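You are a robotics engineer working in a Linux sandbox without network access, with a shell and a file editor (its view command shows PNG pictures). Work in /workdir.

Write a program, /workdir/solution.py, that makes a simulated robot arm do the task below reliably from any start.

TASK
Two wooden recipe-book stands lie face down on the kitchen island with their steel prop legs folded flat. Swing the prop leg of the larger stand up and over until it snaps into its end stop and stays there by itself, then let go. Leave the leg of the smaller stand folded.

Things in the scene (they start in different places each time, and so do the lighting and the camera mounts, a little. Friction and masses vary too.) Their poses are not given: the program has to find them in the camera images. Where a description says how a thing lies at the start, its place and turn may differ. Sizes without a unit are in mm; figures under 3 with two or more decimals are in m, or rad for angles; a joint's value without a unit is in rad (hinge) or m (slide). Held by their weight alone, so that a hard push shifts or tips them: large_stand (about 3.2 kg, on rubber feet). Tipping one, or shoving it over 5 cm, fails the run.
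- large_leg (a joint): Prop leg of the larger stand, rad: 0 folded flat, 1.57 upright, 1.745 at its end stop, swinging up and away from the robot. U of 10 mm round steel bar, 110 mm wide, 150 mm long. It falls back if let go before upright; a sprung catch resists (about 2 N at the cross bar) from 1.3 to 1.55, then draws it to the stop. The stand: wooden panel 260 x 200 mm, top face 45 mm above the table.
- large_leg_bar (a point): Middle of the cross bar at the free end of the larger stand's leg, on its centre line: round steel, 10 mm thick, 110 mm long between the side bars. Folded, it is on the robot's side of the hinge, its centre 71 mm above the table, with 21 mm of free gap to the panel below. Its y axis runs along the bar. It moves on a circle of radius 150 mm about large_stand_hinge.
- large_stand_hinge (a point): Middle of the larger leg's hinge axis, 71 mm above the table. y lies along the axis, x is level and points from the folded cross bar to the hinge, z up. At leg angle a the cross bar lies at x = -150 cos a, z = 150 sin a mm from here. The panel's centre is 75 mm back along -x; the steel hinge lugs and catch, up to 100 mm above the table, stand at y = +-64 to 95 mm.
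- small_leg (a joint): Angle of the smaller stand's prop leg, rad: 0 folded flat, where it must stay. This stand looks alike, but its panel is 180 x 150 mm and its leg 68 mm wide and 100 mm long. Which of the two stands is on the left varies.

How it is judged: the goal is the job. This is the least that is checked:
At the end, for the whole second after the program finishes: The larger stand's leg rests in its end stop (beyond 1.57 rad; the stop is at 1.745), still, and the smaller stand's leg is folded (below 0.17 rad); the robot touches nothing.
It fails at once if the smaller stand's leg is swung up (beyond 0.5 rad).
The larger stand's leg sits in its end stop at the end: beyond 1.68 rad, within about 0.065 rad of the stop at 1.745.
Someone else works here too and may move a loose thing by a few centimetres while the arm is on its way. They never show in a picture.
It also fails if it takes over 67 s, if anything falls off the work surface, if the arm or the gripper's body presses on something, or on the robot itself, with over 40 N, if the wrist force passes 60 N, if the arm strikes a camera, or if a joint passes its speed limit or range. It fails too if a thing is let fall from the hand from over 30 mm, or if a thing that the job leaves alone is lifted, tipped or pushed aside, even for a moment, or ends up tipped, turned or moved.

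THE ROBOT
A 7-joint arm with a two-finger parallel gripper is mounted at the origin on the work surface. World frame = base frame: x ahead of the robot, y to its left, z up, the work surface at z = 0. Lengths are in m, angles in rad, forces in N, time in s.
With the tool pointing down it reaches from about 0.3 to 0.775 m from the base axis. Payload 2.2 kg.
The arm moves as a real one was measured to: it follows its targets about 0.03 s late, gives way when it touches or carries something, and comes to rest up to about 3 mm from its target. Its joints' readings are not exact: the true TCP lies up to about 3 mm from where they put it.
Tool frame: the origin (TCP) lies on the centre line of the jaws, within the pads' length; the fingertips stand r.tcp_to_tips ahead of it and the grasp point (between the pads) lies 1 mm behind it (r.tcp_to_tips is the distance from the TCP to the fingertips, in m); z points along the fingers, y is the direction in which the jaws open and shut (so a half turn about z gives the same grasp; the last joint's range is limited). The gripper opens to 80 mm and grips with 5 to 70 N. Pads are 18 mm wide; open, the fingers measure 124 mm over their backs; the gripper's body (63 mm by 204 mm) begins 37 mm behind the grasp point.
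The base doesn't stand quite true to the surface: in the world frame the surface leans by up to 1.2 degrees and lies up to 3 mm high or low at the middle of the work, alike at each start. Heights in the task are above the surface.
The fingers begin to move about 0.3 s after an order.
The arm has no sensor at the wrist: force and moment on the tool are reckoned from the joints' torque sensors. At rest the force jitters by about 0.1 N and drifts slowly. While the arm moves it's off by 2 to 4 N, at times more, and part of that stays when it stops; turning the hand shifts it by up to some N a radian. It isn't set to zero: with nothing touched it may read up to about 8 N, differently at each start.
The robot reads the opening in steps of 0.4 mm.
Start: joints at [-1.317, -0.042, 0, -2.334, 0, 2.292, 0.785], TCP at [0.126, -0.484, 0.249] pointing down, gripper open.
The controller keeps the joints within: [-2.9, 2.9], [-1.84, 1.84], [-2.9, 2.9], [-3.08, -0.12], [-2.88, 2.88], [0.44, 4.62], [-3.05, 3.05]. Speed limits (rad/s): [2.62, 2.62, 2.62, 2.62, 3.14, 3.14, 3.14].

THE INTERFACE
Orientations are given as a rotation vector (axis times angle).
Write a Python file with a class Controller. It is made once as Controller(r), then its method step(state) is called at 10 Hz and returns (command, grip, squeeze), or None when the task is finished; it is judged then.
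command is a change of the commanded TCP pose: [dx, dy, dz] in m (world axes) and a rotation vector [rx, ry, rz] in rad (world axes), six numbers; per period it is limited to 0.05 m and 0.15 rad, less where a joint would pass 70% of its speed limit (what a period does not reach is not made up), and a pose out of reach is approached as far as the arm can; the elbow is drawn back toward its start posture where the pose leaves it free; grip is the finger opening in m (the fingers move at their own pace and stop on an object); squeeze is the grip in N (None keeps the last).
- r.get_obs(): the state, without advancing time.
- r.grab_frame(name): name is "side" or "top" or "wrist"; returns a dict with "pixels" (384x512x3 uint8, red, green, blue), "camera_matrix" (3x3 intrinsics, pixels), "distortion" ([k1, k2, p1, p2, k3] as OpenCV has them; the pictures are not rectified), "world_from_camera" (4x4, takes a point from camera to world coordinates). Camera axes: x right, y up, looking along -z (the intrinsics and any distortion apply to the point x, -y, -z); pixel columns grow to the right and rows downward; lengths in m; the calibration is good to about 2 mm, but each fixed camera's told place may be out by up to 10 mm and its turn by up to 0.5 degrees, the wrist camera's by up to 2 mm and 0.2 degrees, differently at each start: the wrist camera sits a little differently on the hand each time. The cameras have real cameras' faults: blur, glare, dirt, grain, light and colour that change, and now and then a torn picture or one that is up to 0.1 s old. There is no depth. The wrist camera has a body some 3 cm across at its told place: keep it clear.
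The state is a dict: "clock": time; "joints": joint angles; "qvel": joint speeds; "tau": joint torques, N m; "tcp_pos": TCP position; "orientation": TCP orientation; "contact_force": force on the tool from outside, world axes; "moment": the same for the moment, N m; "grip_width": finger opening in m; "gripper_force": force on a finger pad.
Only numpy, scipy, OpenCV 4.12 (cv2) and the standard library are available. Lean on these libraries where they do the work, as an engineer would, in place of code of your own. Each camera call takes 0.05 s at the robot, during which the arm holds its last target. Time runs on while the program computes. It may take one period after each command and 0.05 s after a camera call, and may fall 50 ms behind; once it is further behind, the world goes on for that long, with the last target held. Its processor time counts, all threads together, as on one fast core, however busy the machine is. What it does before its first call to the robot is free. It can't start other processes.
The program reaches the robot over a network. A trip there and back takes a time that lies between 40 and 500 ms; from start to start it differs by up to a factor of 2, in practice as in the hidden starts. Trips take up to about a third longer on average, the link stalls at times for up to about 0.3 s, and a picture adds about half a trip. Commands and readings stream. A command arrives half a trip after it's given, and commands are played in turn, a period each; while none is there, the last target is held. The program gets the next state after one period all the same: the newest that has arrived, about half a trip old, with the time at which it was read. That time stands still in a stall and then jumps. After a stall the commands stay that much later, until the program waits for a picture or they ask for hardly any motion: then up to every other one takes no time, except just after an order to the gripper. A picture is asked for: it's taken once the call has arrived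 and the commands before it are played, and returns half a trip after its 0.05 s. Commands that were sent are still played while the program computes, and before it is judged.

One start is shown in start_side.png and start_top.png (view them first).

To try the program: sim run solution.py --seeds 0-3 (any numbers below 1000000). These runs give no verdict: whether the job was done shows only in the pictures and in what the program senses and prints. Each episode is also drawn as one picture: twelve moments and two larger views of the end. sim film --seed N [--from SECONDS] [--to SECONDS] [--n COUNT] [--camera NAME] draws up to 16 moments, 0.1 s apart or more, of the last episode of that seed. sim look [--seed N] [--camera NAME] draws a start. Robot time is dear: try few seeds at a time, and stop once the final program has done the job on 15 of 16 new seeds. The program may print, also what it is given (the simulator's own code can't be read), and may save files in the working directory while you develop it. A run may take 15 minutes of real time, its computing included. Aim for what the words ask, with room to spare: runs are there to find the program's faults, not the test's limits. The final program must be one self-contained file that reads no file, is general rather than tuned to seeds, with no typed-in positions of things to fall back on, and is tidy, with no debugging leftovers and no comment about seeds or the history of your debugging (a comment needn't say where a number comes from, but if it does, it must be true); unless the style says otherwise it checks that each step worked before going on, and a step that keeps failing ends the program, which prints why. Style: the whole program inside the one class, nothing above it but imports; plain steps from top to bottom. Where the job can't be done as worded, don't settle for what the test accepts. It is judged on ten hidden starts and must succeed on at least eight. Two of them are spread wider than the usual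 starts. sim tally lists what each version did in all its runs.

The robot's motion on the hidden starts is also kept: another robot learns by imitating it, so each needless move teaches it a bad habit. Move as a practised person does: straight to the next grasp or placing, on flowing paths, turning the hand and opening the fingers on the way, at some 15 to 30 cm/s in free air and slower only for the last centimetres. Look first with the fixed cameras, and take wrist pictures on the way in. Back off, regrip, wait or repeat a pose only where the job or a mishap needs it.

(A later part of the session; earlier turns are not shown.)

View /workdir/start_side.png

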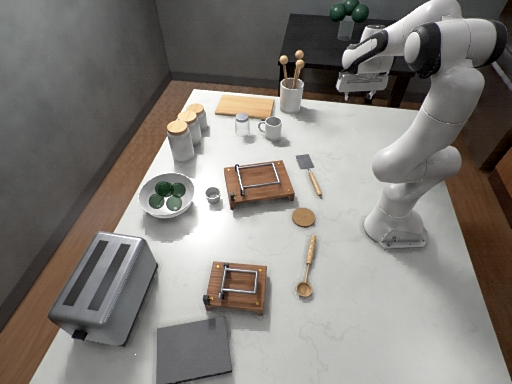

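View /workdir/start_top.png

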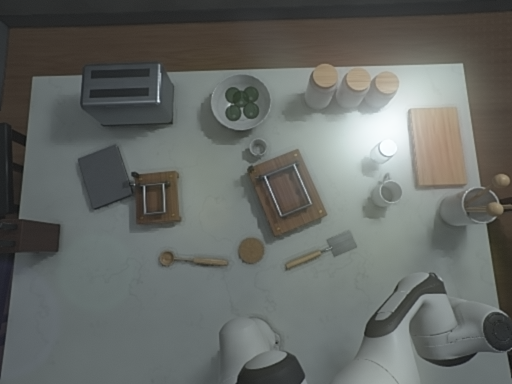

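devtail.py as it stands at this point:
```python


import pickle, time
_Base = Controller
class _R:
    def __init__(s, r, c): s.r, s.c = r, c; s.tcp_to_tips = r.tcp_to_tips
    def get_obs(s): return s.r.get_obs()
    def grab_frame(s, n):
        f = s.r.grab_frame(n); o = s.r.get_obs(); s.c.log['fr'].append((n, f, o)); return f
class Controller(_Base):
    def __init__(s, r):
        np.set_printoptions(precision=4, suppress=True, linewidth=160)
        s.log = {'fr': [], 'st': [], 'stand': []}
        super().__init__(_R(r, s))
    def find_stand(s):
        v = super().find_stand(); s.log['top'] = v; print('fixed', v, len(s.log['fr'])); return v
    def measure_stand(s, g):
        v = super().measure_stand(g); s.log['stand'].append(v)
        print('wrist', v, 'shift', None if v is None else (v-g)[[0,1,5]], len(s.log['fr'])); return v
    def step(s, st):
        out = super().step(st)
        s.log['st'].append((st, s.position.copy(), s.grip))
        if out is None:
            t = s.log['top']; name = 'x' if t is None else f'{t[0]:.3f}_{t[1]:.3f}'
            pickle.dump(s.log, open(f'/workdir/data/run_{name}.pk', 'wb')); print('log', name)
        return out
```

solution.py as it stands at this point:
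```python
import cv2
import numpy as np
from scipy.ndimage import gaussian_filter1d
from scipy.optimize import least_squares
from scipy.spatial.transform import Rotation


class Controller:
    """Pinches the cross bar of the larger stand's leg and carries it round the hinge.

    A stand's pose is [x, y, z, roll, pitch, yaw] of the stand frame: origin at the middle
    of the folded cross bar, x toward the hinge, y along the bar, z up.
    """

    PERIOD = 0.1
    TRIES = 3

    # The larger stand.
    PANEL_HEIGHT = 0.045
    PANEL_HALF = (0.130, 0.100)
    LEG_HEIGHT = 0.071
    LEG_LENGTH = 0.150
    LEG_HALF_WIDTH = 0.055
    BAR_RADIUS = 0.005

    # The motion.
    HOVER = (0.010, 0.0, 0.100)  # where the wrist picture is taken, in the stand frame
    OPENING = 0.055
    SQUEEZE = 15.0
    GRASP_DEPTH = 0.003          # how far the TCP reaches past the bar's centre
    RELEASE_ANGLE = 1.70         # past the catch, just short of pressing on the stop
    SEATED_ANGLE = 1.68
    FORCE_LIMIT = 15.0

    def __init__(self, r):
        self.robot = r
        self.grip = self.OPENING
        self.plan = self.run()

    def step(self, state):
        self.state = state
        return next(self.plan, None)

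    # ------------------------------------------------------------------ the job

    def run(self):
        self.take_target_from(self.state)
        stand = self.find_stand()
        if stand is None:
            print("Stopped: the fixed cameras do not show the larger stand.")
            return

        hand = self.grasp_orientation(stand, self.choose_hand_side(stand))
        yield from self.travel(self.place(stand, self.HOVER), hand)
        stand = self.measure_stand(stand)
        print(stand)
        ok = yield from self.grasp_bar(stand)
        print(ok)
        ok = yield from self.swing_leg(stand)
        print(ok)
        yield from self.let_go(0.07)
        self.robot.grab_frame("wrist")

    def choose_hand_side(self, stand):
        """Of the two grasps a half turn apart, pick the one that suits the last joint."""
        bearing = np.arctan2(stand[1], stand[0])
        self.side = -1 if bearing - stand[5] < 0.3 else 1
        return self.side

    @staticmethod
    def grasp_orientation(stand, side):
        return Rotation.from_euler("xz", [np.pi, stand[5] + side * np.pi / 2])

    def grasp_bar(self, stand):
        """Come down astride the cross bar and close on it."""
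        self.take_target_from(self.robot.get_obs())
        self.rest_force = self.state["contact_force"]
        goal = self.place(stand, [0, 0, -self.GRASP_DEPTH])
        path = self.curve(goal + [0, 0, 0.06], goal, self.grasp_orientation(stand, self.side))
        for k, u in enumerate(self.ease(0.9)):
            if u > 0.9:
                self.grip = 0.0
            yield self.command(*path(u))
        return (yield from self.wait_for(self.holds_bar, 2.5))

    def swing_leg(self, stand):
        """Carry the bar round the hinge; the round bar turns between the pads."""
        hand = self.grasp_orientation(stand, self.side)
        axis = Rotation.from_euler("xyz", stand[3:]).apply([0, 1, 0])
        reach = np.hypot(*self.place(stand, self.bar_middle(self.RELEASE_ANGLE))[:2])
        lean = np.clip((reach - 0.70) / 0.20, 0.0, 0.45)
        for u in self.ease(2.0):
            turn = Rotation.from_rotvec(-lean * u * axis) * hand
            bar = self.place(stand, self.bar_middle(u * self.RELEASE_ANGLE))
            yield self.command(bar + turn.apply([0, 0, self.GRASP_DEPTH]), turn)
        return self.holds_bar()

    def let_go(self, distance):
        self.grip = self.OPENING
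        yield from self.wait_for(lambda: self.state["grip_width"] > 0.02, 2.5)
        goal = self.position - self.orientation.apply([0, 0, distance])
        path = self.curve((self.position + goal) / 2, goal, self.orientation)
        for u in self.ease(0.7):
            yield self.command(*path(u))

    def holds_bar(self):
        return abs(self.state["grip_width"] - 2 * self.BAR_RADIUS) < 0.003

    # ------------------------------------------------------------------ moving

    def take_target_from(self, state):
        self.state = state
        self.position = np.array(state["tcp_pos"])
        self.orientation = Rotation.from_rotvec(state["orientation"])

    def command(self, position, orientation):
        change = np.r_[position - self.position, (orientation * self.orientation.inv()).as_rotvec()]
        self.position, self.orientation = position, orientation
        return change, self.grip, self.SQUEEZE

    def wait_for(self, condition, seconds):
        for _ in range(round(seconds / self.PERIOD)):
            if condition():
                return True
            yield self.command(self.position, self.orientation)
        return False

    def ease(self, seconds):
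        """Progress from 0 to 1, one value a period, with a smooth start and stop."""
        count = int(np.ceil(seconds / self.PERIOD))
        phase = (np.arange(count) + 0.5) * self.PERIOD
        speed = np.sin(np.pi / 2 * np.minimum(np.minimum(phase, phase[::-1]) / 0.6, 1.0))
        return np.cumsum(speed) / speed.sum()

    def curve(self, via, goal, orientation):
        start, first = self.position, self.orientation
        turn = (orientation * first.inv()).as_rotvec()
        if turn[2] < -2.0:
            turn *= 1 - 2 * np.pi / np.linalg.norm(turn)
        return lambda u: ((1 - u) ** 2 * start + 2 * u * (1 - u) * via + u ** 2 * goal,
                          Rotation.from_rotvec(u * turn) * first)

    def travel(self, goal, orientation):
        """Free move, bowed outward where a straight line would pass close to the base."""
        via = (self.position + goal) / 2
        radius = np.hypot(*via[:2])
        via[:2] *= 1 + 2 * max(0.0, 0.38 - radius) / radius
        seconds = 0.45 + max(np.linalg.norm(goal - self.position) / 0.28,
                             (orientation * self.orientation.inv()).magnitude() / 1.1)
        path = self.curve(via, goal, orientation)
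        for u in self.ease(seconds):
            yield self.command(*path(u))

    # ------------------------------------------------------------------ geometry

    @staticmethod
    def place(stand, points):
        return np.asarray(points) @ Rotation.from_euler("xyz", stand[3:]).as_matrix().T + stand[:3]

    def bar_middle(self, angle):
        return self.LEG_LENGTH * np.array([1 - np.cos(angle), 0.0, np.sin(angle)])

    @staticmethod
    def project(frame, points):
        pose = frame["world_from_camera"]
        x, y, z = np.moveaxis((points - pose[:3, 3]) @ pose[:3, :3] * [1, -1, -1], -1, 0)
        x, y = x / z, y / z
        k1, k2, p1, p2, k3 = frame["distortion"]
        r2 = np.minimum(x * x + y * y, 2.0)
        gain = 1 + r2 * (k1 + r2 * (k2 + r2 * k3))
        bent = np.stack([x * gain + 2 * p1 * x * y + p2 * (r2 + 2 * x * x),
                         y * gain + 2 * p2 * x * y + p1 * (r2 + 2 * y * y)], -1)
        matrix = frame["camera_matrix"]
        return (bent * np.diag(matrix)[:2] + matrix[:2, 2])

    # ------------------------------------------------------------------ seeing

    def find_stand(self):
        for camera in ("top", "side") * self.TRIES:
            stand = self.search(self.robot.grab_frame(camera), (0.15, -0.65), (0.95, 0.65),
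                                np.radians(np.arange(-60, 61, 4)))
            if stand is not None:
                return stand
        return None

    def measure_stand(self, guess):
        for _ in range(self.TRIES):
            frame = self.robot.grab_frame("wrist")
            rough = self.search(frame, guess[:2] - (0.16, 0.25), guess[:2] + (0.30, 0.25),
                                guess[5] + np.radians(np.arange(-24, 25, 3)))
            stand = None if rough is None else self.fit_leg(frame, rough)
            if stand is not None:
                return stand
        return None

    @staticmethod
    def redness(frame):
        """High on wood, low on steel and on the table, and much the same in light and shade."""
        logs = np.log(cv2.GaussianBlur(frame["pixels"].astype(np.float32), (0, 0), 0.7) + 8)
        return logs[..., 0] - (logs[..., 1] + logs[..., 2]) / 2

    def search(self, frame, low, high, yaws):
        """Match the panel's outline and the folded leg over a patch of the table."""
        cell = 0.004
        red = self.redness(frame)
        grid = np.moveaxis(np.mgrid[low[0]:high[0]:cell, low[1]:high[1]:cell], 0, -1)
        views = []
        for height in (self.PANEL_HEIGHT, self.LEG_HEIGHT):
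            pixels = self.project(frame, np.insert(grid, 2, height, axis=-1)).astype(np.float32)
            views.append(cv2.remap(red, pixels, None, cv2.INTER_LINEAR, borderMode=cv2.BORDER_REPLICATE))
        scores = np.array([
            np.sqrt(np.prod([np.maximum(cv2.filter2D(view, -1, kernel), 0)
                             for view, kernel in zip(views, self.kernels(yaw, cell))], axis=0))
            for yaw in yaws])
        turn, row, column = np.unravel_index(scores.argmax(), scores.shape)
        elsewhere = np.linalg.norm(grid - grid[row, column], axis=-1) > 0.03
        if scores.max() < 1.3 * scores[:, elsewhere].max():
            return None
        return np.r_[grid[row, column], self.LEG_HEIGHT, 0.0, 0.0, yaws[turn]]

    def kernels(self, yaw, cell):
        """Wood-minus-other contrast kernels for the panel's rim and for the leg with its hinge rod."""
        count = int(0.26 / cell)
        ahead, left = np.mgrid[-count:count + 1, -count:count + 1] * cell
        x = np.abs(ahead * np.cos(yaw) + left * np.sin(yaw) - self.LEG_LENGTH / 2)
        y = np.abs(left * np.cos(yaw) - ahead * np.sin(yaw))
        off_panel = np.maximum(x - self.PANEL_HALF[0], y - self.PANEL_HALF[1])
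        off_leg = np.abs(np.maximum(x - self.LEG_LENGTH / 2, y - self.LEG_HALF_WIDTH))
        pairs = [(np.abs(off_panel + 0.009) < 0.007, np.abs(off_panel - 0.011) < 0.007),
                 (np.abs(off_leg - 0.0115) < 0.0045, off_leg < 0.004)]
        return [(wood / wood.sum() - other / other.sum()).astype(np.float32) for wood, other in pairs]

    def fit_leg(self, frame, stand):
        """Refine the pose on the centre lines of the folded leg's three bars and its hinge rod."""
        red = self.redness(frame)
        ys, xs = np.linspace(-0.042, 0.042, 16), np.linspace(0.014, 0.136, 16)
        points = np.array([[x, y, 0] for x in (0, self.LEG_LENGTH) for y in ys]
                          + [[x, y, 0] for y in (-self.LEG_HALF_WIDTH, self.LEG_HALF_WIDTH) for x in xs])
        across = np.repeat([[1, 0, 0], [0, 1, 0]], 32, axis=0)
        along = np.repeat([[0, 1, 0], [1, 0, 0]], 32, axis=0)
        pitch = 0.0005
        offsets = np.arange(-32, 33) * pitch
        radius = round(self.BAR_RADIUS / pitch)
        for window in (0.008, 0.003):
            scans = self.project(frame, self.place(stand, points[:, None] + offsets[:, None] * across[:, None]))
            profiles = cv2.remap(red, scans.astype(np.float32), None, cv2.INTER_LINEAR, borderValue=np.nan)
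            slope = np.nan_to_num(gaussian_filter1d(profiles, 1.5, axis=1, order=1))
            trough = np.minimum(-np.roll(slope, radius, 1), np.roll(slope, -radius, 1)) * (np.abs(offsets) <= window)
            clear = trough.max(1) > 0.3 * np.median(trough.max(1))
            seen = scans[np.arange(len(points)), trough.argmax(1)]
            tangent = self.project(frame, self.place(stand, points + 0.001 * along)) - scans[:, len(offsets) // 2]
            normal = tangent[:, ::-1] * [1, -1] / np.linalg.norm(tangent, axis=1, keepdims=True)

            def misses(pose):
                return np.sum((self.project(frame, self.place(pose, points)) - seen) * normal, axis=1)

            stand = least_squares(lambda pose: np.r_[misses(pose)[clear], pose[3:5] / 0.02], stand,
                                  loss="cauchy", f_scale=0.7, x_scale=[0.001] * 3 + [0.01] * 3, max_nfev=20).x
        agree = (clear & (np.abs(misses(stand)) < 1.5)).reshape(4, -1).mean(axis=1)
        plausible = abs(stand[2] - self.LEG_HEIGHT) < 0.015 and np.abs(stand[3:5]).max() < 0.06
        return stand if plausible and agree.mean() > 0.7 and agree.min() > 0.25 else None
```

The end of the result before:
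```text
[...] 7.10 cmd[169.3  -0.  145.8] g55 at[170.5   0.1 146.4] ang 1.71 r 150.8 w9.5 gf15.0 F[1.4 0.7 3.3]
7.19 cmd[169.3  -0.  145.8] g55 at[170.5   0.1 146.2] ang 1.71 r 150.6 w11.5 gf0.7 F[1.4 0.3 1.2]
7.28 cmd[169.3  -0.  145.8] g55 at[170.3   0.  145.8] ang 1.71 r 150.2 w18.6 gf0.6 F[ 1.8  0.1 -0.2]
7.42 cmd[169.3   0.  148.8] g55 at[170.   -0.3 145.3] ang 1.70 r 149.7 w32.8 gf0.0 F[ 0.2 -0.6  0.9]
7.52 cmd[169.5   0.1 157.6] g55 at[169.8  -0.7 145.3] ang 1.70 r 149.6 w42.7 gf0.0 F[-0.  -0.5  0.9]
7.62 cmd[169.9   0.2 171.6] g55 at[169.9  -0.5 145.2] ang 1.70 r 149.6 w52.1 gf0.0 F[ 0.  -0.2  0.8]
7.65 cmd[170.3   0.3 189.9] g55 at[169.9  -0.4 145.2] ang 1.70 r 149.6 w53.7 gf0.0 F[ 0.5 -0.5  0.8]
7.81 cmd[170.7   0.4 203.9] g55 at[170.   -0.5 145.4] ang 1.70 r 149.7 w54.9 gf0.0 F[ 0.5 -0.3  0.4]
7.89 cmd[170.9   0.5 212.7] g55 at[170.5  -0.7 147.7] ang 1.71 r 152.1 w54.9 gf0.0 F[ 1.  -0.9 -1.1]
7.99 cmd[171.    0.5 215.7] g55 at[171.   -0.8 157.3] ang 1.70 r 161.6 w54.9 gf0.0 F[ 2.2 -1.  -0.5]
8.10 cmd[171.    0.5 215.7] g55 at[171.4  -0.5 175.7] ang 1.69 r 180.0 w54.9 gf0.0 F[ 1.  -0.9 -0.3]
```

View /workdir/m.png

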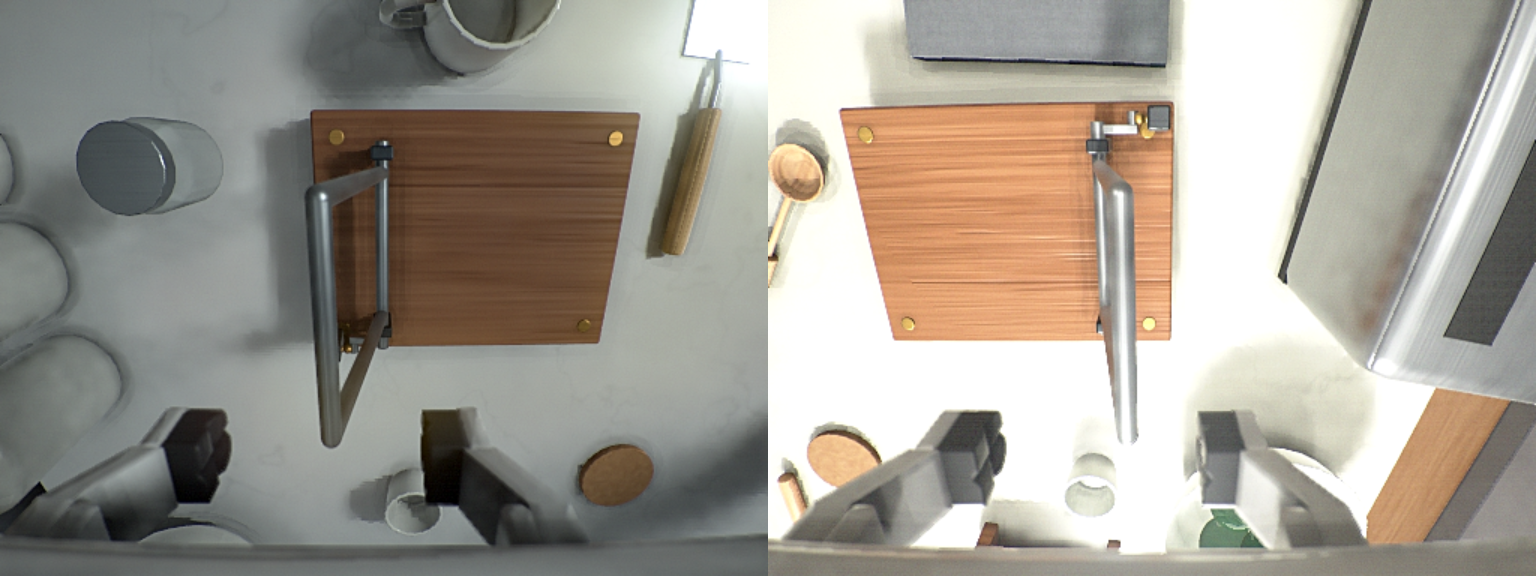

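```bash
cd /workdir; cat > solution.py <<'E'
import cv2
import numpy as np
from scipy.ndimage import gaussian_filter1d
from scipy.optimize import least_squares
from scipy.spatial.transform import Rotation


class Controller:
    """Pinches the cross bar of the larger stand's leg and carries it round the hinge.

    A stand's pose is [x, y, z, roll, pitch, yaw] of the stand frame: origin at the middle
    of the folded cross bar, x toward the hinge, y along the bar, z up.
    Steps that move the arm are generators that yield one command a period.
    """

    PERIOD = 0.1
    TRIES = 3

    # The larger stand.
    PANEL_HEIGHT = 0.045
    PANEL_HALF = (0.130, 0.100)
    LEG_HEIGHT = 0.071
    LEG_LENGTH = 0.150
    LEG_HALF_WIDTH = 0.055
    BAR_RADIUS = 0.005
    FOLDED_ANGLE = 0.17
    CATCH_ANGLE = 1.55           # from here on the catch draws the leg to its stop
    SEATED_ANGLE = 1.68

    # The motion.
    HOVER = np.array([0.010, 0.0, 0.100])  # TCP for the wrist picture, in the stand frame
    OPENING = 0.055
    SQUEEZE = 15.0
    GRASP_DEPTH = 0.004          # how far the TCP reaches past the bar's centre
    BAR_CREEP = 0.003            # how far the bar rolls toward the fingertips in a swing
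    END_ANGLE = 1.73             # at the stop, without pressing on it
    FORCE_LIMIT = 20.0

    def __init__(self, r):
        self.robot = r
        self.grip = self.OPENING
        self.plan = self.run()

    def step(self, state):
        self.state = state
        return next(self.plan, None)

    # ------------------------------------------------------------------ the job

    def run(self):
        self.take_target_from_state()

        # 1. Find the larger stand with the fixed cameras.
        stand = self.find_stand()
        if stand is None:
            print("Stopped: the fixed cameras do not show the larger stand.")
            return

        # Of the two grasps a half turn apart, take the one that suits the last joint.
        self.hand_side = -1 if np.arctan2(stand[1], stand[0]) - stand[5] < 0.3 else 1

        for _ in range(self.TRIES):
            # 2. Move over the cross bar and measure the stand there; it may have been moved.
            stand = yield from self.approach(stand)
            if stand is None:
                print("Stopped: the wrist camera does not show the folded leg.")
                return

            # 3. Pinch the cross bar, and 4. carry it over the catch to the stop.
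            held = yield from self.grasp_bar(stand)
            if held:
                yield from self.swing_leg(stand)

            # 5. Let go and rise clear.
            if not (yield from self.let_go()):
                print("Stopped: the fingers do not open.")
                return
            if not held:
                print("The grasp missed the cross bar.")
                continue

            # 6. See whether the leg stays in its stop by itself.
            angle = self.measure_leg(stand)
            if angle is None:
                print("Stopped: the leg is seen neither in its stop nor folded.")
                return
            if angle > self.SEATED_ANGLE:
                print(f"Done: the leg stands in its stop, seen at {angle:.2f} rad.")
                return
            print("The leg is folded again.")
        print(f"Stopped: the leg is not up after {self.TRIES} tries.")

    def approach(self, stand):
        """Hover over the bar and return the stand's measured pose; look from higher up if that fails."""
        for look in range(self.TRIES):
            yield from self.travel(self.place(stand, self.HOVER + [0, 0, 0.03 * look]), self.hand_over(stand))
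            yield self.hold()
            frame = self.robot.grab_frame("wrist")
            rough = self.search(frame, stand[:2] - (0.18, 0.25), stand[:2] + (0.32, 0.25),
                                stand[5] + np.radians(np.arange(-24, 25, 3)))
            if rough is not None:
                stand = rough
                measured = self.fit_stand(frame, rough)
                if measured is not None:
                    return measured
        return None

    def grasp_bar(self, stand):
        """Come down astride the cross bar and close on it; returns whether it is held as expected."""
        self.state = self.robot.get_obs()
        if (yield from self.wait_for(lambda: np.abs(self.state["qvel"]).max() < 0.03, 1.0)):
            self.take_target_from_state()
        self.free_force = np.array(self.state["contact_force"])

        goal = self.place(stand, [0, 0, -self.GRASP_DEPTH])
        path = self.curve(goal + [0, 0, 0.06], goal, self.hand_over(stand))
        for progress in self.ease(1.0):
            if progress > 0.85:  # the fingers answer late
                self.grip = 0.0
            yield self.command(*path(progress))
        yield from self.wait_for(lambda: self.holds_bar() or self.strained(), 2.5)

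        # Closing draws the hand onto the bar, which shows what error the picture left.
        forward = self.axes(stand)[:, 0]
        error = (self.state["tcp_pos"] - goal) @ forward
        if not self.holds_bar() or self.strained() or abs(error) > 0.007:
            return False
        stand[:3] += error * forward
        return True

    def swing_leg(self, stand):
        """Carry the bar round the hinge, letting it turn between the pads; lay it back if it jams."""
        hand, hinge_axis = self.hand_over(stand), self.axes(stand)[:, 1]
        reach = np.hypot(*self.place(stand, self.bar_middle(self.END_ANGLE))[:2])
        lean = np.clip((reach - 0.70) / 0.20, 0.0, 0.45)  # fingers point outward to reach a far stand

        def path(progress):
            orientation = Rotation.from_rotvec(-lean * progress * hinge_axis) * hand
            depth = self.GRASP_DEPTH - self.BAR_CREEP * progress
            bar = self.place(stand, self.bar_middle(progress * self.END_ANGLE))
            return bar + orientation.apply([0, 0, depth]), orientation

        def past_catch():
            x, _, z = (self.state["tcp_pos"] - stand[:3]) @ self.axes(stand)
            return np.arctan2(z, self.LEG_LENGTH - x) > self.CATCH_ANGLE

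        for progress in self.ease(2.1):
            yield self.command(*path(progress))
            if not self.holds_bar():
                print("The bar slipped out of the fingers.")
                return
            if self.strained():
                break
        else:
            if (yield from self.wait_for(past_catch, 1.5)):
                return
        print("The leg jams; laying it back.")
        for back in self.ease(0.6 + 1.5 * progress):
            yield self.command(*path(progress * (1 - back)))

    def let_go(self):
        """Open, and once the fingers have parted draw the hand back along them."""
        self.grip = self.OPENING
        if not (yield from self.wait_for(lambda: self.state["grip_width"] > 0.013, 2.5)):
            return False
        goal = self.position - self.orientation.apply([0, 0, 0.07])
        path = self.curve((self.position + goal) / 2, goal, self.orientation)
        for progress in self.ease(0.7):
            yield self.command(*path(progress))
        yield self.hold()
        return True

    def holds_bar(self):
        return (abs(self.state["grip_width"] - 2 * self.BAR_RADIUS) < 0.003
                and self.state["gripper_force"] > self.SQUEEZE / 3)

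    def strained(self):
        return np.linalg.norm(self.state["contact_force"] - self.free_force) > self.FORCE_LIMIT

    # ------------------------------------------------------------------ moving

    def take_target_from_state(self):
        self.position = np.array(self.state["tcp_pos"])
        self.orientation = Rotation.from_rotvec(self.state["orientation"])

    def command(self, position, orientation):
        change = np.r_[position - self.position, (orientation * self.orientation.inv()).as_rotvec()]
        self.position, self.orientation = position, orientation
        return change, self.grip, self.SQUEEZE

    def hold(self):
        return self.command(self.position, self.orientation)

    def wait_for(self, condition, seconds):
        for _ in range(round(seconds / self.PERIOD)):
            if condition():
                return True
            yield self.hold()
        return False

    def ease(self, seconds):
        """Progress from 0 to 1, one value a period, with a smooth start and stop."""
        times = (np.arange(np.ceil(seconds / self.PERIOD)) + 0.5) * self.PERIOD
        speed = np.sin(np.pi / 2 * np.minimum(np.minimum(times, times[::-1]) / 0.6, 1.0))
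        return np.cumsum(speed) / speed.sum()

    def curve(self, via, goal, orientation):
        """Bezier path from the present target; the hand turns evenly along it."""
        start = self.position
        first, last = self.hand_angles(self.orientation), self.hand_angles(orientation)
        return lambda u: ((1 - u) ** 2 * start + 2 * u * (1 - u) * via + u ** 2 * goal,
                          Rotation.from_euler("xyz", first + u * (last - first) + [np.pi, 0, 0]))

    def travel(self, goal, orientation):
        """Free move, bowed outward where a straight line would pass close to the base."""
        via = (self.position + goal) / 2
        radius = np.hypot(*via[:2])
        via[:2] *= 1 + 2 * max(0.0, 0.38 - radius) / radius
        turn = np.linalg.norm(self.hand_angles(orientation) - self.hand_angles(self.orientation))
        path = self.curve(via, goal, orientation)
        for progress in self.ease(0.45 + max(np.linalg.norm(goal - self.position) / 0.28, turn / 1.1)):
            yield self.command(*path(progress))

    # ------------------------------------------------------------------ geometry

    @staticmethod
    def hand_angles(orientation):
        """The hand's two tilts from pointing straight down, and its heading."""
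        return (orientation * Rotation.from_rotvec([np.pi, 0, 0])).as_euler("xyz")

    def hand_over(self, stand):
        """Pointing down, with the jaws closing across the cross bar."""
        return Rotation.from_euler("xz", [np.pi, stand[5] + self.hand_side * np.pi / 2])

    @staticmethod
    def axes(stand):
        return Rotation.from_euler("xyz", stand[3:]).as_matrix()

    def place(self, stand, points):
        return np.asarray(points) @ self.axes(stand).T + stand[:3]

    def bar_middle(self, angle):
        return self.LEG_LENGTH * np.array([1 - np.cos(angle), 0.0, np.sin(angle)])

    def leg_points(self, angle):
        """Points along the cross bar, both side bars and the hinge rod (4 x 16 x 3), and their directions."""
        hinge, sideways = np.array([self.LEG_LENGTH, 0, 0]), np.array([0, self.LEG_HALF_WIDTH, 0])
        bar = self.bar_middle(angle)
        starts = np.array([bar - sideways, bar - sideways, bar + sideways, hinge - sideways])[:, None]
        spans = np.array([2 * sideways, hinge - bar, hinge - bar, 2 * sideways])[:, None]
        points = starts + np.linspace(0.12, 0.88, 16)[:, None] * spans
        return points, np.broadcast_to(spans / np.linalg.norm(spans, axis=-1, keepdims=True), points.shape)

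    @staticmethod
    def project(frame, points):
        """Pixels of world points."""
        pose = frame["world_from_camera"]
        x, y, z = np.moveaxis((points - pose[:3, 3]) @ pose[:3, :3] * [1, -1, -1], -1, 0)
        x, y = x / z, y / z
        k1, k2, p1, p2, k3 = frame["distortion"]
        r2 = np.minimum(x * x + y * y, 2.0)  # far outside the picture the lens model folds back
        gain = 1 + r2 * (k1 + r2 * (k2 + r2 * k3))
        bent = np.stack([x * gain + 2 * p1 * x * y + p2 * (r2 + 2 * x * x),
                         y * gain + 2 * p2 * x * y + p1 * (r2 + 2 * y * y)], -1)
        matrix = frame["camera_matrix"]
        return bent * np.diag(matrix)[:2] + matrix[:2, 2]

    # ------------------------------------------------------------------ seeing

    @staticmethod
    def redness(frame):
        """High on wood, low on steel and on the table, and much the same in light and shade."""
        logs = np.log(cv2.GaussianBlur(frame["pixels"].astype(np.float32), (0, 0), 0.7) + 8)
        return logs[..., 0] - (logs[..., 1] + logs[..., 2]) / 2

    @staticmethod
    def sample(image, pixels):
        return cv2.remap(image, pixels.astype(np.float32), None, cv2.INTER_LINEAR, borderMode=cv2.BORDER_REPLICATE)

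    def find_stand(self):
        """Rough pose of the larger stand, anywhere ahead of the robot."""
        for camera in ("top", "side") * self.TRIES:
            stand = self.search(self.robot.grab_frame(camera), (0.15, -0.65), (0.95, 0.65),
                                np.radians(np.arange(-60, 61, 4)))
            if stand is not None:
                return stand
        return None

    def search(self, frame, low, high, yaws):
        """Match the panel's rim and the folded leg over a patch of table; None unless one place stands out."""
        cell = 0.004
        red = self.redness(frame)
        grid = np.moveaxis(np.mgrid[low[0]:high[0]:cell, low[1]:high[1]:cell], 0, -1)
        views = [self.sample(red, self.project(frame, np.insert(grid, 2, height, axis=-1)))
                 for height in (self.PANEL_HEIGHT, self.LEG_HEIGHT)]
        scores = []
        for yaw in yaws:
            rim, leg = (np.maximum(cv2.filter2D(view, -1, kernel), 0)
                        for view, kernel in zip(views, self.kernels(yaw, cell)))
            scores.append(np.sqrt(rim * leg))
        scores = np.array(scores)
        turn, row, column = np.unravel_index(scores.argmax(), scores.shape)
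        elsewhere = np.linalg.norm(grid - grid[row, column], axis=-1) > 0.03
        if scores.max() <= 1.3 * scores[:, elsewhere].max():
            return None
        return np.r_[grid[row, column], self.LEG_HEIGHT, 0.0, 0.0, yaws[turn]]

    def kernels(self, yaw, cell):
        """Wood-minus-other contrast kernels for the panel's rim and for the leg with its hinge rod."""
        count = int(0.24 / cell)
        ahead, left = np.mgrid[-count:count + 1, -count:count + 1] * cell
        x = np.abs(ahead * np.cos(yaw) + left * np.sin(yaw) - self.LEG_LENGTH / 2)
        y = np.abs(left * np.cos(yaw) - ahead * np.sin(yaw))
        off_panel = np.maximum(x - self.PANEL_HALF[0], y - self.PANEL_HALF[1])
        off_leg = np.abs(np.maximum(x - self.LEG_LENGTH / 2, y - self.LEG_HALF_WIDTH))
        pairs = [(np.abs(off_panel + 0.009) < 0.007, np.abs(off_panel - 0.011) < 0.007),
                 (np.abs(off_leg - 0.0115) < 0.0045, off_leg < 0.004)]
        return [(wood / wood.sum() - other / other.sum()).astype(np.float32) for wood, other in pairs]

    def fit_stand(self, frame, stand):
        """Refine the pose on the centre lines of the folded leg's bars; None if they do not bear it out."""
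        red = self.redness(frame)
        points, along = (array.reshape(-1, 3) for array in self.leg_points(0.0))
        across = np.cross(along, [0, 0, 1])
        spacing = 0.0005
        offsets = np.arange(-32, 33) * spacing
        radius = round(self.BAR_RADIUS / spacing)
        for window in (0.008, 0.003):
            # Scan across each bar for a trough in redness as wide as the bar.
            scans = self.project(frame, self.place(stand, points[:, None] + offsets[:, None] * across[:, None]))
            slope = gaussian_filter1d(self.sample(red, scans), 1.5, axis=1, order=1)
            trough = np.minimum(-np.roll(slope, radius, 1), np.roll(slope, -radius, 1)) * (np.abs(offsets) <= window)
            clear = trough.max(axis=1) > 0.3 * np.percentile(trough.max(axis=1), 70)
            seen = scans[np.arange(len(points)), trough.argmax(axis=1)]
            tangent = self.project(frame, self.place(stand, points + 0.001 * along)) - scans[:, len(offsets) // 2]
            normal = tangent[:, ::-1] * [1, -1] / np.linalg.norm(tangent, axis=1, keepdims=True)

            def misses(pose):
                return np.sum((self.project(frame, self.place(pose, points)) - seen) * normal, axis=1)

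            # The extra residuals hold the stand near level.
            stand = least_squares(lambda pose: np.r_[misses(pose)[clear], pose[3:5] / 0.02], stand,
                                  loss="cauchy", f_scale=0.7, x_scale=[0.001] * 3 + [0.01] * 3, max_nfev=20).x
        agree = (clear & (np.abs(misses(stand)) < 1.5)).reshape(4, -1).mean(axis=1)
        plausible = abs(stand[2] - self.LEG_HEIGHT) < 0.015 and np.abs(stand[3:5]).max() < 0.06
        return stand if plausible and agree[0] > 0.4 and agree.mean() > 0.65 else None

    def measure_leg(self, stand):
        """The released leg's angle from the wrist camera; None unless it is seen in its stop or folded."""
        angles = np.arange(0.0, 1.85, 0.01)
        for _ in range(self.TRIES):
            frame = self.robot.grab_frame("wrist")
            red = self.redness(frame)
            scores = [self.outline_contrast(frame, red, stand, angle) for angle in angles]
            angle = angles[np.argmax(scores)]
            if max(scores) > 0.04 and not self.FOLDED_ANGLE < angle <= self.SEATED_ANGLE:
                return angle
        return None

    def outline_contrast(self, frame, red, stand, angle):
        """Mean step from steel to wood across the outline that the leg would have at this angle."""
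        points, along = (array[:3].reshape(-1, 3) for array in self.leg_points(angle))
        points = self.place(stand, points)
        across = np.cross(along @ self.axes(stand).T, points - frame["world_from_camera"][:3, 3])
        across /= np.linalg.norm(across, axis=1, keepdims=True)
        offsets = np.array([-1.5, -0.5, 0.5, 1.5]) * self.BAR_RADIUS
        values = self.sample(red, self.project(frame, points[:, None] + offsets[:, None] * across[:, None]))
        return np.maximum(values[:, [0, 3]] - values[:, [1, 2]].max(axis=1, keepdims=True), 0).mean()
E
cat > devtail.py <<'E'


import pickle, time
_Base = Controller
class _R:
    def __init__(s, r, c): s.r, s.c = r, c; s.tcp_to_tips = r.tcp_to_tips
    def get_obs(s): return s.r.get_obs()
    def grab_frame(s, n):
        f = s.r.grab_frame(n); o = s.r.get_obs(); s.c.log['fr'].append((n, f, o)); return f
class Controller(_Base):
    def __init__(s, r):
        np.set_printoptions(precision=4, suppress=True, linewidth=160)
        s.log = {'fr': [], 'st': [], 'stand': []}
        super().__init__(_R(r, s))
    def find_stand(s):
        v = super().find_stand(); s.log['top'] = v; print('fixed', v, len(s.log['fr'])); return v
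    def approach(s, g):
        v = yield from super().approach(g); s.log['stand'].append(v)
        print('wrist', v, 'shift', None if v is None else (v-g)[[0,1,5]], len(s.log['fr']), 'side', s.hand_side); return v
    def grasp_bar(s, g):
        a = g.copy(); v = yield from super().grasp_bar(g); print('grasp', v, (g-a)[:2], s.state['grip_width']); return v
    def step(s, st):
        out = super().step(st)
        s.log['st'].append((st, s.position.copy(), s.grip))
        if out is None:
            J = np.array([x[0]['joints'] for x in s.log['st']]); print('q4max q7', J[:,3].max().round(2), J[:,6].min().round(2), J[:,6].max().round(2))
            t = s.log['top']; name = 'x' if t is None else f'{t[0]:.3f}_{t[1]:.3f}'
            pickle.dump(s.log, open(f'/workdir/data/run_{name}.pk', 'wb')); print('log', name)
        return out
E
cat > ang.py <<'E'
import pickle,glob,numpy as np,time
from solution import Controller
c=Controller(None); A=np.arange(0,1.85,.01)
for f in sorted(glob.glob('data/run*')):
    l=pickle.load(open(f,'rb')); q=l['stand'][-1]; fr=l['fr'][-1][1]; red=c.redness(fr); t=time.process_time()
    s=np.array([c.outline_contrast(fr,red,q,a) for a in A]); i=s.argmax()
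    o=np.where(abs(A-A[i])>.05,s,0)
    print(f,A[i].round(2),s[i].round(3),'second',A[o.argmax()].round(2),o.max().round(3),'fold',s[:17].max().round(3),round(time.process_time()-t,3))
E
python3 ang.py
```

```text
data/run_0.354_-0.290.pk 1.76 0.208 second 1.6 0.154 fold 0.006 0.028
data/run_0.474_0.274.pk 1.74 0.097 second 1.69 0.071 fold 0.005 0.027
```

```bash
cd /workdir; cat solution.py devtail.py > dev.py; sim run dev.py --seeds 4-9; python3 ang.py
```

```text
seed 4: ran (12.89 s, 0.31 s of it while the program computed)
  peaks (forces smoothed over 0.04 s; joint_speed as a share of its limit): {'wrist_N': 8.4, 'joint_speed': 0.25}
  printed:
    fixed [ 0.47    0.154   0.071   0.      0.     -0.2094] 1
    wrist [ 0.4774  0.1599  0.0731  0.0149  0.007  -0.2013] shift [0.0074 0.0059 0.0081] 2 side 1
    grasp True [-0.0004  0.0001] 0.01106
    Done: the leg stands in its stop, seen at 1.73 rad.
    q4max q7 -1.72 -0.39 0.79
    log 0.470_0.154
seed 5: ran (11.32 s, 0.29 s of it while the program computed)
  peaks (forces smoothed over 0.04 s; joint_speed as a share of its limit): {'wrist_N': 5.68, 'joint_speed': 0.26}
  printed:
    fixed [ 0.506  -0.21    0.071   0.      0.     -0.0698] 1
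    wrist [ 0.5081 -0.2086  0.0704  0.0016 -0.0157 -0.0777] shift [ 0.0021  0.0014 -0.0079] 2 side -1
    grasp True [ 0.0014 -0.0001] 0.00948
    Done: the leg stands in its stop, seen at 1.75 rad.
    q4max q7 -1.52 0.79 2.14
    log 0.506_-0.210
seed 6: ran (13.55 s, 0.31 s of it while the program computed)
  peaks (forces smoothed over 0.04 s; joint_speed as a share of its limit): {'wrist_N': 6.26, 'joint_speed': 0.23}
  printed:
    fixed [0.438  0.286  0.071  0.     0.     0.0698] 1
    wrist [ 0.4418  0.2921  0.0744  0.0063 -0.0042  0.0469] shift [ 0.0038  0.0061 -0.0229] 2 side 1
    grasp True [-0.002  -0.0001] 0.00948
    Done: the leg stands in its stop, seen at 1.74 rad.
    q4max q7 -1.61 -0.37 0.79
    log 0.438_0.286
seed 7: ran (12.4 s, 0.32 s of it while the program computed)
  peaks (forces smoothed over 0.04 s; joint_speed as a share of its limit): {'wrist_N': 5.23, 'joint_speed': 0.34}
  printed:
    fixed [ 0.498  -0.234   0.071   0.      0.     -0.3491] 1
    wrist [ 0.5006 -0.231   0.072   0.0082 -0.0085 -0.3508] shift [ 0.0026  0.003  -0.0017] 2 side -1
    grasp True [ 0.0003 -0.0001] 0.00948
    Done: the leg stands in its stop, seen at 1.75 rad.
    q4max q7 -1.54 0.79 2.36
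    log 0.498_-0.234
seed 8: ran (12.88 s, 0.28 s of it while the program computed)
  peaks (forces smoothed over 0.04 s; joint_speed as a share of its limit): {'wrist_N': 5.9, 'joint_speed': 0.28}
  printed:
    fixed [ 0.41    0.142   0.071   0.      0.     -0.0698] 1
    wrist [ 0.4096  0.1489  0.0725  0.0161 -0.0059 -0.079 ] shift [-0.0004  0.0069 -0.0092] 2 side 1
    grasp True [-0.0009  0.0001] 0.00948
    Done: the leg stands in its stop, seen at 1.74 rad.
    q4max q7 -1.99 -0.47 0.79
    log 0.410_0.142
seed 9: ran (10.39 s, 0.3 s of it while the program computed)
  peaks (forces smoothed over 0.04 s; joint_speed as a share of its limit): {'wrist_N': 5.52, 'joint_speed': 0.22}
  printed:
    fixed [ 0.414  -0.222   0.071   0.      0.      0.1396] 1
    wrist [ 0.4042 -0.2265  0.0702  0.0006 -0.0118  0.1745] shift [-0.0098 -0.0045  0.0349] 2 side -1
    grasp True [0.0016 0.0003] 0.00948
    Done: the leg stands in its stop, seen at 1.74 rad.
    q4max q7 -1.91 0.79 1.88
    log 0.414_-0.222
seed 4 drawn, picture: /workdir/pics/film_14_4.png
seed 5 drawn, picture: /workdir/pics/film_14_5.png
seed 6 drawn, picture: /workdir/pics/film_14_6.png
seed 7 drawn, picture: /workdir/pics/film_14_7.png
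seed 8 drawn, picture: /workdir/pics/film_14_8.png
seed 9 drawn, picture: /workdir/pics/film_14_9.png
6 run
data/run_0.354_-0.290.pk 1.76 0.208 second 1.6 0.154 fold 0.006 0.028
data/run_0.410_0.142.pk 1.74 0.157 second 0.51 0.09 fold 0.004 0.026
data/run_0.414_-0.222.pk 1.74 0.1 second 1.6 0.093 fold 0.005 0.026
data/run_0.438_0.286.pk 1.74 0.121 second 0.53 0.097 fold 0.012 0.027
data/run_0.470_0.154.pk 1.73 0.169 second 0.54 0.094 fold 0.009 0.027
data/run_0.474_0.274.pk 1.74 0.097 second 1.69 0.071 fold 0.005 0.026
data/run_0.498_-0.234.pk 1.75 0.107 second 1.54 0.095 fold 0.003 0.026
data/run_0.506_-0.210.pk 1.75 0.129 second 1.56 0.112 fold 0.011 0.025
```

```bash
cd /workdir; cat > ang2.py <<'E'
import pickle,glob,numpy as np,cv2
from solution import Controller
c=Controller(None); A=np.arange(0,1.85,.01); out=[]
def prof(fr,img,stand,angle,offs):
    points, along = (a[:3].reshape(-1, 3) for a in c.leg_points(angle))
    points = c.place(stand, points)
    across = np.cross(along @ c.axes(stand).T, points - fr["world_from_camera"][:3, 3]); across /= np.linalg.norm(across, axis=1, keepdims=True)
    return c.sample(img, c.project(fr, points[:, None] + (np.array(offs)*.005)[:, None] * across[:, None]))
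def m1(fr,red,L,q,a):
    v=prof(fr,red,q,a,[-1.5,-.5,.5,1.5]); return np.maximum(v[:,[0,3]]-v[:,[1,2]].max(1,keepdims=True),0).mean()
def m2(fr,red,L,q,a):
    v=prof(fr,L,q,a,[-1.4,-.7,.7,1.4]); d=np.linalg.norm(v[:,[0,3]]-v[:,[1,2]],axis=-1); return np.minimum(d,.5).min(1).mean()
def m3(fr,red,L,q,a):
    v=prof(fr,L,q,a,[-1.4,-.7,.7,1.4]); d=np.linalg.norm(v[:,[0,3]]-v[:,[1,2]],axis=-1); return np.minimum(d,.5).min(1)[:16].mean()*m1(fr,red,L,q,a)
def m4(fr,red,L,q,a): return np.sqrt(m1(fr,red,L,q,a)*m2(fr,red,L,q,a))
for f in sorted(glob.glob('data/run*')):
    l=pickle.load(open(f,'rb')); q=l['stand'][-1]; fr=l['fr'][-1][1]; red=c.redness(fr)
    L=np.log(fr['pixels'].astype(np.float32)+8); line=f[9:-3].ljust(13)
    for m in (m1,m2,m3,m4):
        s=np.array([m(fr,red,L,q,a) for a in A]); i=s.argmax(); o=np.where(abs(A-A[i])>.06,s,0)
        line+=f' | {A[i]:.2f} {s[i]:.3f} 2nd {A[o.argmax()]:.2f} {o.max()/s[i]:.2f}'
    print(line)
    im=np.ascontiguousarray(fr['pixels'][:,:,::-1])
    for p in c.project(fr,c.place(q,c.leg_points(1.745)[0].reshape(-1,3))): cv2.circle(im,tuple(np.int32(p+.5)),1,(0,255,0),-1)
    out.append(im)
out=out[:9]
while len(out)%3: out.append(out[0]*0)
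cv2.imwrite('m.png',np.vstack([np.hstack(out[i:i+3]) for i in range(0,len(out),3)]))
E
python3 ang2.py
```

View /workdir/m.png

```text
0.354_-0.290  | 1.76 0.208 2nd 1.60 0.74 | 1.77 0.457 2nd 1.70 0.59 | 1.76 0.100 2nd 1.70 0.32 | 1.76 0.307 2nd 1.70 0.49
0.410_0.142   | 1.74 0.157 2nd 0.51 0.57 | 1.74 0.256 2nd 1.80 0.74 | 1.74 0.058 2nd 1.80 0.11 | 1.74 0.200 2nd 1.80 0.53
0.414_-0.222  | 1.74 0.100 2nd 1.60 0.93 | 1.72 0.364 2nd 1.80 0.49 | 1.74 0.031 2nd 1.61 0.39 | 1.74 0.189 2nd 1.61 0.48
0.438_0.286   | 1.74 0.121 2nd 0.53 0.80 | 1.75 0.348 2nd 1.67 0.51 | 1.74 0.051 2nd 0.52 0.12 | 1.75 0.196 2nd 0.52 0.46
0.470_0.154   | 1.73 0.169 2nd 0.54 0.55 | 1.73 0.396 2nd 1.81 0.47 | 1.73 0.074 2nd 0.62 0.13 | 1.73 0.259 2nd 1.80 0.31
0.474_0.274   | 1.74 0.097 2nd 0.62 0.60 | 1.73 0.369 2nd 1.79 0.43 | 1.73 0.041 2nd 1.65 0.04 | 1.74 0.183 2nd 1.80 0.37
0.498_-0.234  | 1.75 0.107 2nd 1.54 0.89 | 1.74 0.428 2nd 1.52 0.47 | 1.74 0.047 2nd 1.53 0.20 | 1.75 0.214 2nd 1.82 0.50
0.506_-0.210  | 1.75 0.129 2nd 1.56 0.86 | 1.74 0.417 2nd 1.68 0.68 | 1.75 0.060 2nd 1.69 0.54 | 1.74 0.231 2nd 1.68 0.59
```

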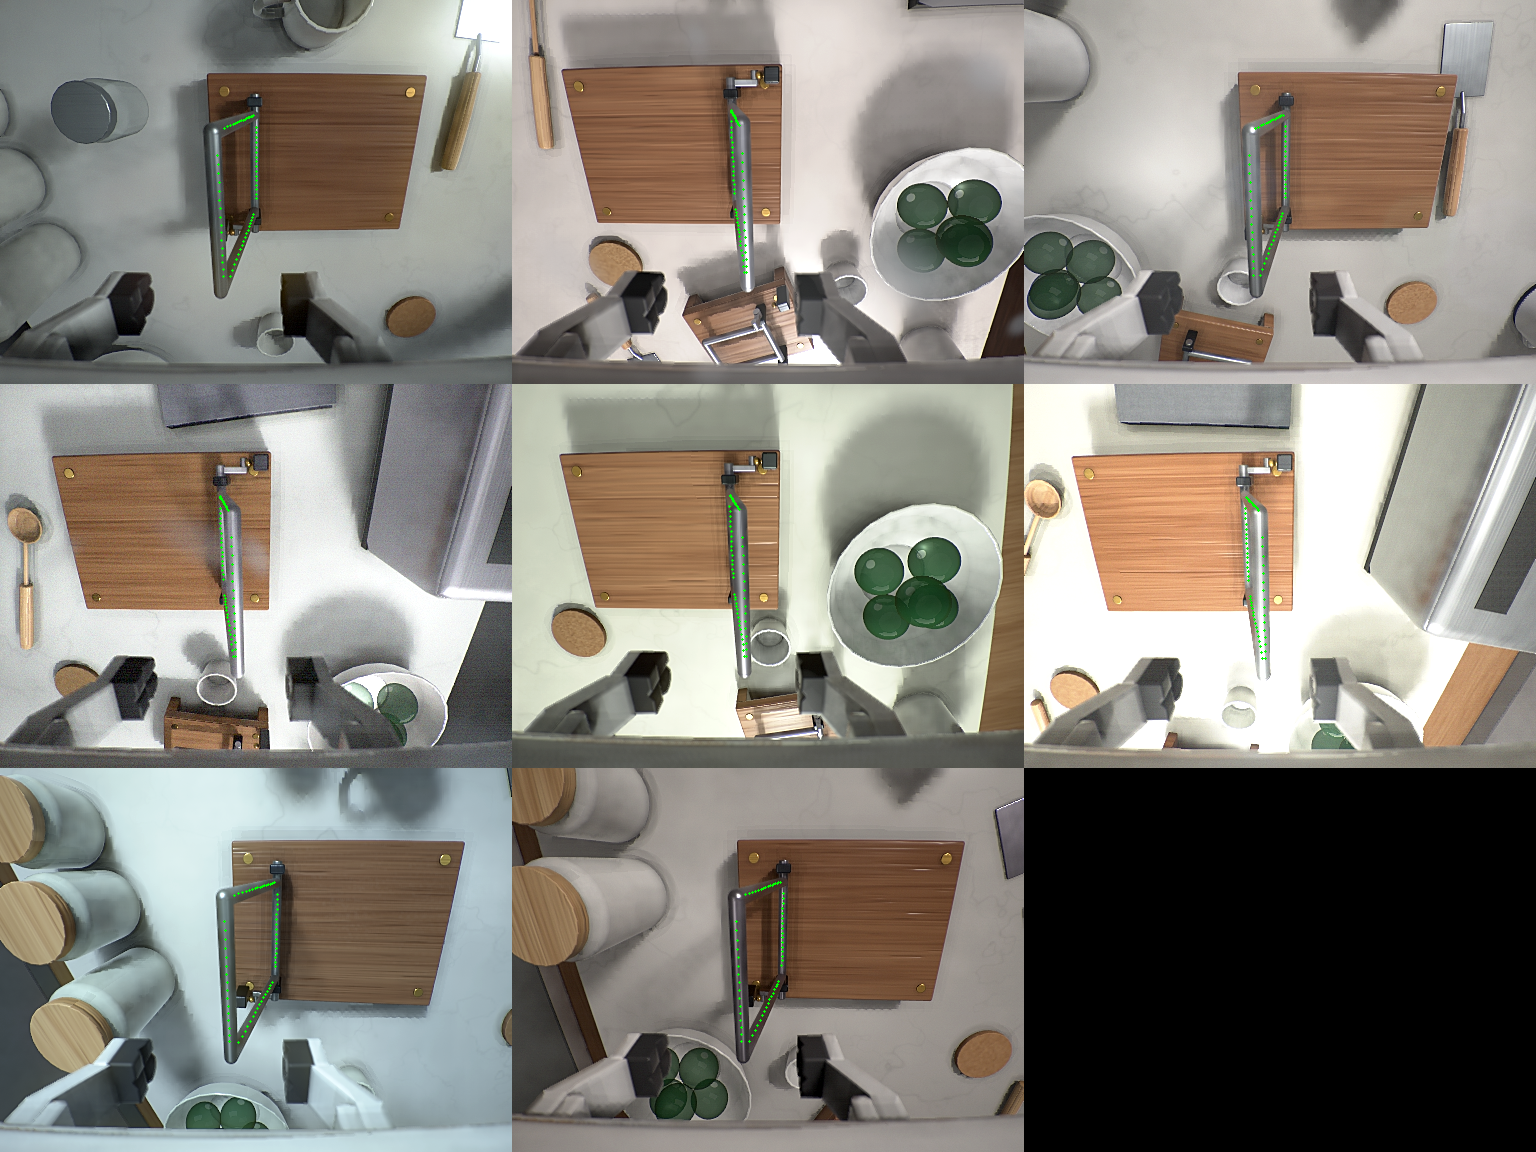

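```bash
cd /workdir; python3 - <<'E'
s=open('solution.py').read()
i=s.index('    def measure_leg')
s=s[:i]+'''    def measure_leg(self, stand):
        """The released leg's angle from the wrist camera; None unless it is seen in its stop or folded."""
        angles = np.arange(0.0, 1.85, 0.01)
        for _ in range(self.TRIES):
            frame = self.robot.grab_frame("wrist")
            colour = self.log_colour(frame)
            scores = [self.outline_score(frame, colour, stand, angle) for angle in angles]
            angle = angles[np.argmax(scores)]
            if max(scores) > 0.07 and not self.FOLDED_ANGLE < angle <= self.SEATED_ANGLE:
                return angle
        return None

    def outline_score(self, frame, colour, stand, angle):
        """How well the picture shows the leg at this angle: an edge on each side of its bars, and wood beyond."""
        points, along = (array[:3].reshape(-1, 3) for array in self.leg_points(angle))
        points = self.place(stand, points)
        across = np.cross(along @ self.axes(stand).T, points - frame["world_from_camera"][:3, 3])
        across /= np.linalg.norm(across, axis=1, keepdims=True)
        offsets = np.array([-1.45, -0.6, 0.6, 1.45]) * self.BAR_RADIUS
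        values = self.sample(colour, self.project(frame, points[:, None] + offsets[:, None] * across[:, None]))
        beside, on_bar = values[:, [0, 3]], values[:, [1, 2]]
        edges = np.minimum(np.linalg.norm(beside - on_bar, axis=-1).min(axis=1), 0.5)
        wood = np.maximum(self.redness(beside) - self.redness(on_bar).max(axis=1, keepdims=True), 0)
        return np.sqrt(edges.mean() * wood.mean())
'''
s=s.replace('''    def redness(frame):
        """High on wood, low on steel and on the table, and much the same in light and shade."""
        logs = np.log(cv2.GaussianBlur(frame["pixels"].astype(np.float32), (0, 0), 0.7) + 8)
        return logs[..., 0] - (logs[..., 1] + logs[..., 2]) / 2
''','''    def log_colour(frame):
        return np.log(cv2.GaussianBlur(frame["pixels"].astype(np.float32), (0, 0), 0.7) + 8)

    @staticmethod
    def redness(colour):
        """High on wood, low on steel and on the table, and much the same in light and shade."""
        return colour[..., 0] - (colour[..., 1] + colour[..., 2]) / 2
''')
s=s.replace("red = self.redness(frame)","red = self.redness(self.log_colour(frame))")
s=s.replace('''            if not self.holds_bar():
                print("The bar''','''            if self.state["grip_width"] < self.BAR_RADIUS:
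                print("The bar''')
s=s.replace("np.arange(-60, 61, 4)","np.arange(-68, 69, 4)")
open('solution.py','w').write(s)
E
cat > ang.py <<'E'
import pickle,glob,numpy as np,time
from solution import Controller
c=Controller(None); A=np.arange(0,1.85,.01)
for f in sorted(glob.glob('data/run*')):
    l=pickle.load(open(f,'rb')); q=l['stand'][-1]; line=f
    for fr in (l['fr'][-1][1],l['fr'][1][1]):
        red=c.log_colour(fr)
        s=np.array([c.outline_score(fr,red,q,a) for a in A]); i=s.argmax()
        o=np.where(abs(A-A[i])>.08,s,0)
        line+=f' | {A[i]:.2f} {s[i]:.3f} 2nd {A[o.argmax()]:.2f} {o.max()/s[i]:.2f}'
    print(line)
E
python3 ang.py
mkdir -p lk; for s in $(seq 100 139); do for c in top side; do p=$(sim look --seed $s --camera $c | awk '{print $2}'); mv $p lk/${c}_$s.png; done; done
cat > off.py <<'E'
import pickle,glob,numpy as np,cv2
src=open('solution.py').read().replace("        if scores.max() <= 1.3","        self.ratio=scores.max()/scores[:, elsewhere].max()\n        if scores.max() <= 1.3")
exec(src); c=Controller(None)
np.set_printoptions(precision=3,suppress=True)
d=pickle.load(open(sorted(glob.glob('data/cap*'))[0],'rb'))
for s in range(100,140):
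    line=str(s)
    for n in ('top','side'):
        f=dict(d[n],pixels=cv2.imread(f'lk/{n}_{s}.png')[:,:,::-1].copy())
        q=c.search(f,(0.15, -0.65), (0.95, 0.65),np.radians(np.arange(-68, 69, 4)))
        line+=f' {n} {None if q is None else q[[0,1,5]]} {c.ratio:.2f}'
    print(line)
E
python3 off.py
```

```text
data/run_0.354_-0.290.pk | 1.76 0.304 2nd 1.84 0.44 | 0.01 0.511 2nd 0.10 0.61
data/run_0.410_0.142.pk | 1.74 0.213 2nd 1.82 0.39 | 0.00 0.389 2nd 0.09 0.60
data/run_0.414_-0.222.pk | 1.74 0.184 2nd 1.61 0.48 | 0.01 0.359 2nd 0.10 0.74
data/run_0.438_0.286.pk | 1.76 0.186 2nd 0.54 0.43 | 0.00 0.306 2nd 0.09 0.67
data/run_0.470_0.154.pk | 1.73 0.243 2nd 0.70 0.29 | 0.00 0.419 2nd 0.09 0.72
data/run_0.474_0.274.pk | 1.73 0.177 2nd 1.81 0.33 | 0.01 0.410 2nd 0.10 0.52
data/run_0.498_-0.234.pk | 1.75 0.204 2nd 1.83 0.49 | 0.00 0.389 2nd 0.09 0.68
data/run_0.506_-0.210.pk | 1.75 0.226 2nd 1.67 0.52 | 0.00 0.406 2nd 0.09 0.67
100 top [ 0.374  0.258 -0.14 ] 2.18 side [ 0.37   0.258 -0.209] 2.06
101 top [ 0.514 -0.226  0.   ] 2.05 side None 1.22
102 top [ 0.386  0.322 -0.14 ] 2.24 side [ 0.402  0.302 -0.14 ] 2.20
103 top [ 0.442 -0.242  0.209] 2.18 side None 1.03
104 top [ 0.458  0.206 -0.14 ] 2.09 side [ 0.442  0.166 -0.14 ] 1.74
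105 top [0.51  0.198 0.   ] 2.04 side [0.51  0.198 0.07 ] 1.96
106 top [ 0.478 -0.178 -0.14 ] 2.42 side [ 0.454 -0.162 -0.209] 1.51
107 top [0.398 0.27  0.   ] 2.08 side [0.39  0.258 0.   ] 2.09
108 top [ 0.366  0.238 -0.07 ] 2.16 side [ 0.378  0.23  -0.07 ] 2.12
109 top [ 0.466 -0.206 -0.349] 2.27 side [ 0.49  -0.198 -0.349] 1.59
110 top [ 0.514 -0.23  -0.14 ] 2.25 side [ 0.51 -0.21 -0.14] 1.42
111 top [ 0.402  0.294 -0.07 ] 1.98 side [ 0.422  0.31  -0.14 ] 2.18
112 top [ 0.422  0.214 -0.489] 2.10 side [ 0.41   0.214 -0.559] 1.85
113 top [ 0.45   0.206 -0.14 ] 2.01 side [ 0.458  0.21  -0.209] 2.24
114 top [ 0.35  -0.326  0.07 ] 2.02 side [ 0.362 -0.322  0.07 ] 1.53
115 top [ 0.358 -0.362  0.279] 1.84 side [ 0.322 -0.39   0.209] 1.39
116 top [0.47  0.314 0.628] 1.89 side [0.47  0.294 0.559] 2.06
117 top [0.37  0.242 0.349] 2.36 side [0.398 0.266 0.349] 1.98
118 top [ 0.458 -0.182  0.209] 2.03 side None 1.24
119 top [ 0.534  0.286 -0.559] 2.06 side [ 0.53   0.286 -0.559] 1.74
120 top [ 0.526  0.182 -0.419] 2.05 side [ 0.538  0.162 -0.419] 1.98
121 top [0.458 0.282 0.14 ] 2.32 side [0.462 0.274 0.14 ] 2.03
122 top [ 0.446  0.234 -0.209] 2.12 side [ 0.45   0.262 -0.279] 2.38
123 top None 1.01 side [ 0.462 -0.29  -0.279] 1.68
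124 top [ 0.466 -0.146  0.559] 2.24 side [ 0.45  -0.134  0.559] 1.69
125 top [ 0.494  0.29  -0.279] 2.28 side [ 0.494  0.278 -0.349] 2.14
126 top [0.494 0.17  0.279] 2.26 side [0.486 0.166 0.209] 2.00
127 top [0.49  0.166 0.559] 2.37 side [0.494 0.15  0.559] 2.11
128 top [ 0.382 -0.202 -0.14 ] 2.29 side None 1.27
129 top [ 0.474 -0.282  0.14 ] 2.18 side [ 0.458 -0.258  0.07 ] 1.33
130 top [ 0.438 -0.282  0.07 ] 2.16 side [ 0.474 -0.286  0.14 ] 1.42
131 top [ 0.538  0.298 -0.559] 2.24 side [ 0.506  0.314 -0.559] 1.75
132 top [ 0.362 -0.226  0.07 ] 2.21 side None 1.20
133 top [0.362 0.234 0.349] 2.03 side [0.394 0.226 0.349] 1.90
134 top [ 0.41  -0.106  0.   ] 2.09 side None 1.22
135 top [0.45  0.19  0.279] 2.42 side [0.458 0.17  0.279] 1.94
136 top [ 0.518  0.222 -0.07 ] 2.05 side [ 0.51  0.19 -0.07] 1.86
137 top [0.514 0.238 0.559] 2.40 side [0.51  0.254 0.559] 2.07
138 top [0.474 0.326 0.14 ] 2.33 side [0.486 0.322 0.14 ] 2.05
139 top [ 0.358  0.358 -0.419] 2.09 side [ 0.354  0.33  -0.419] 1.95
```

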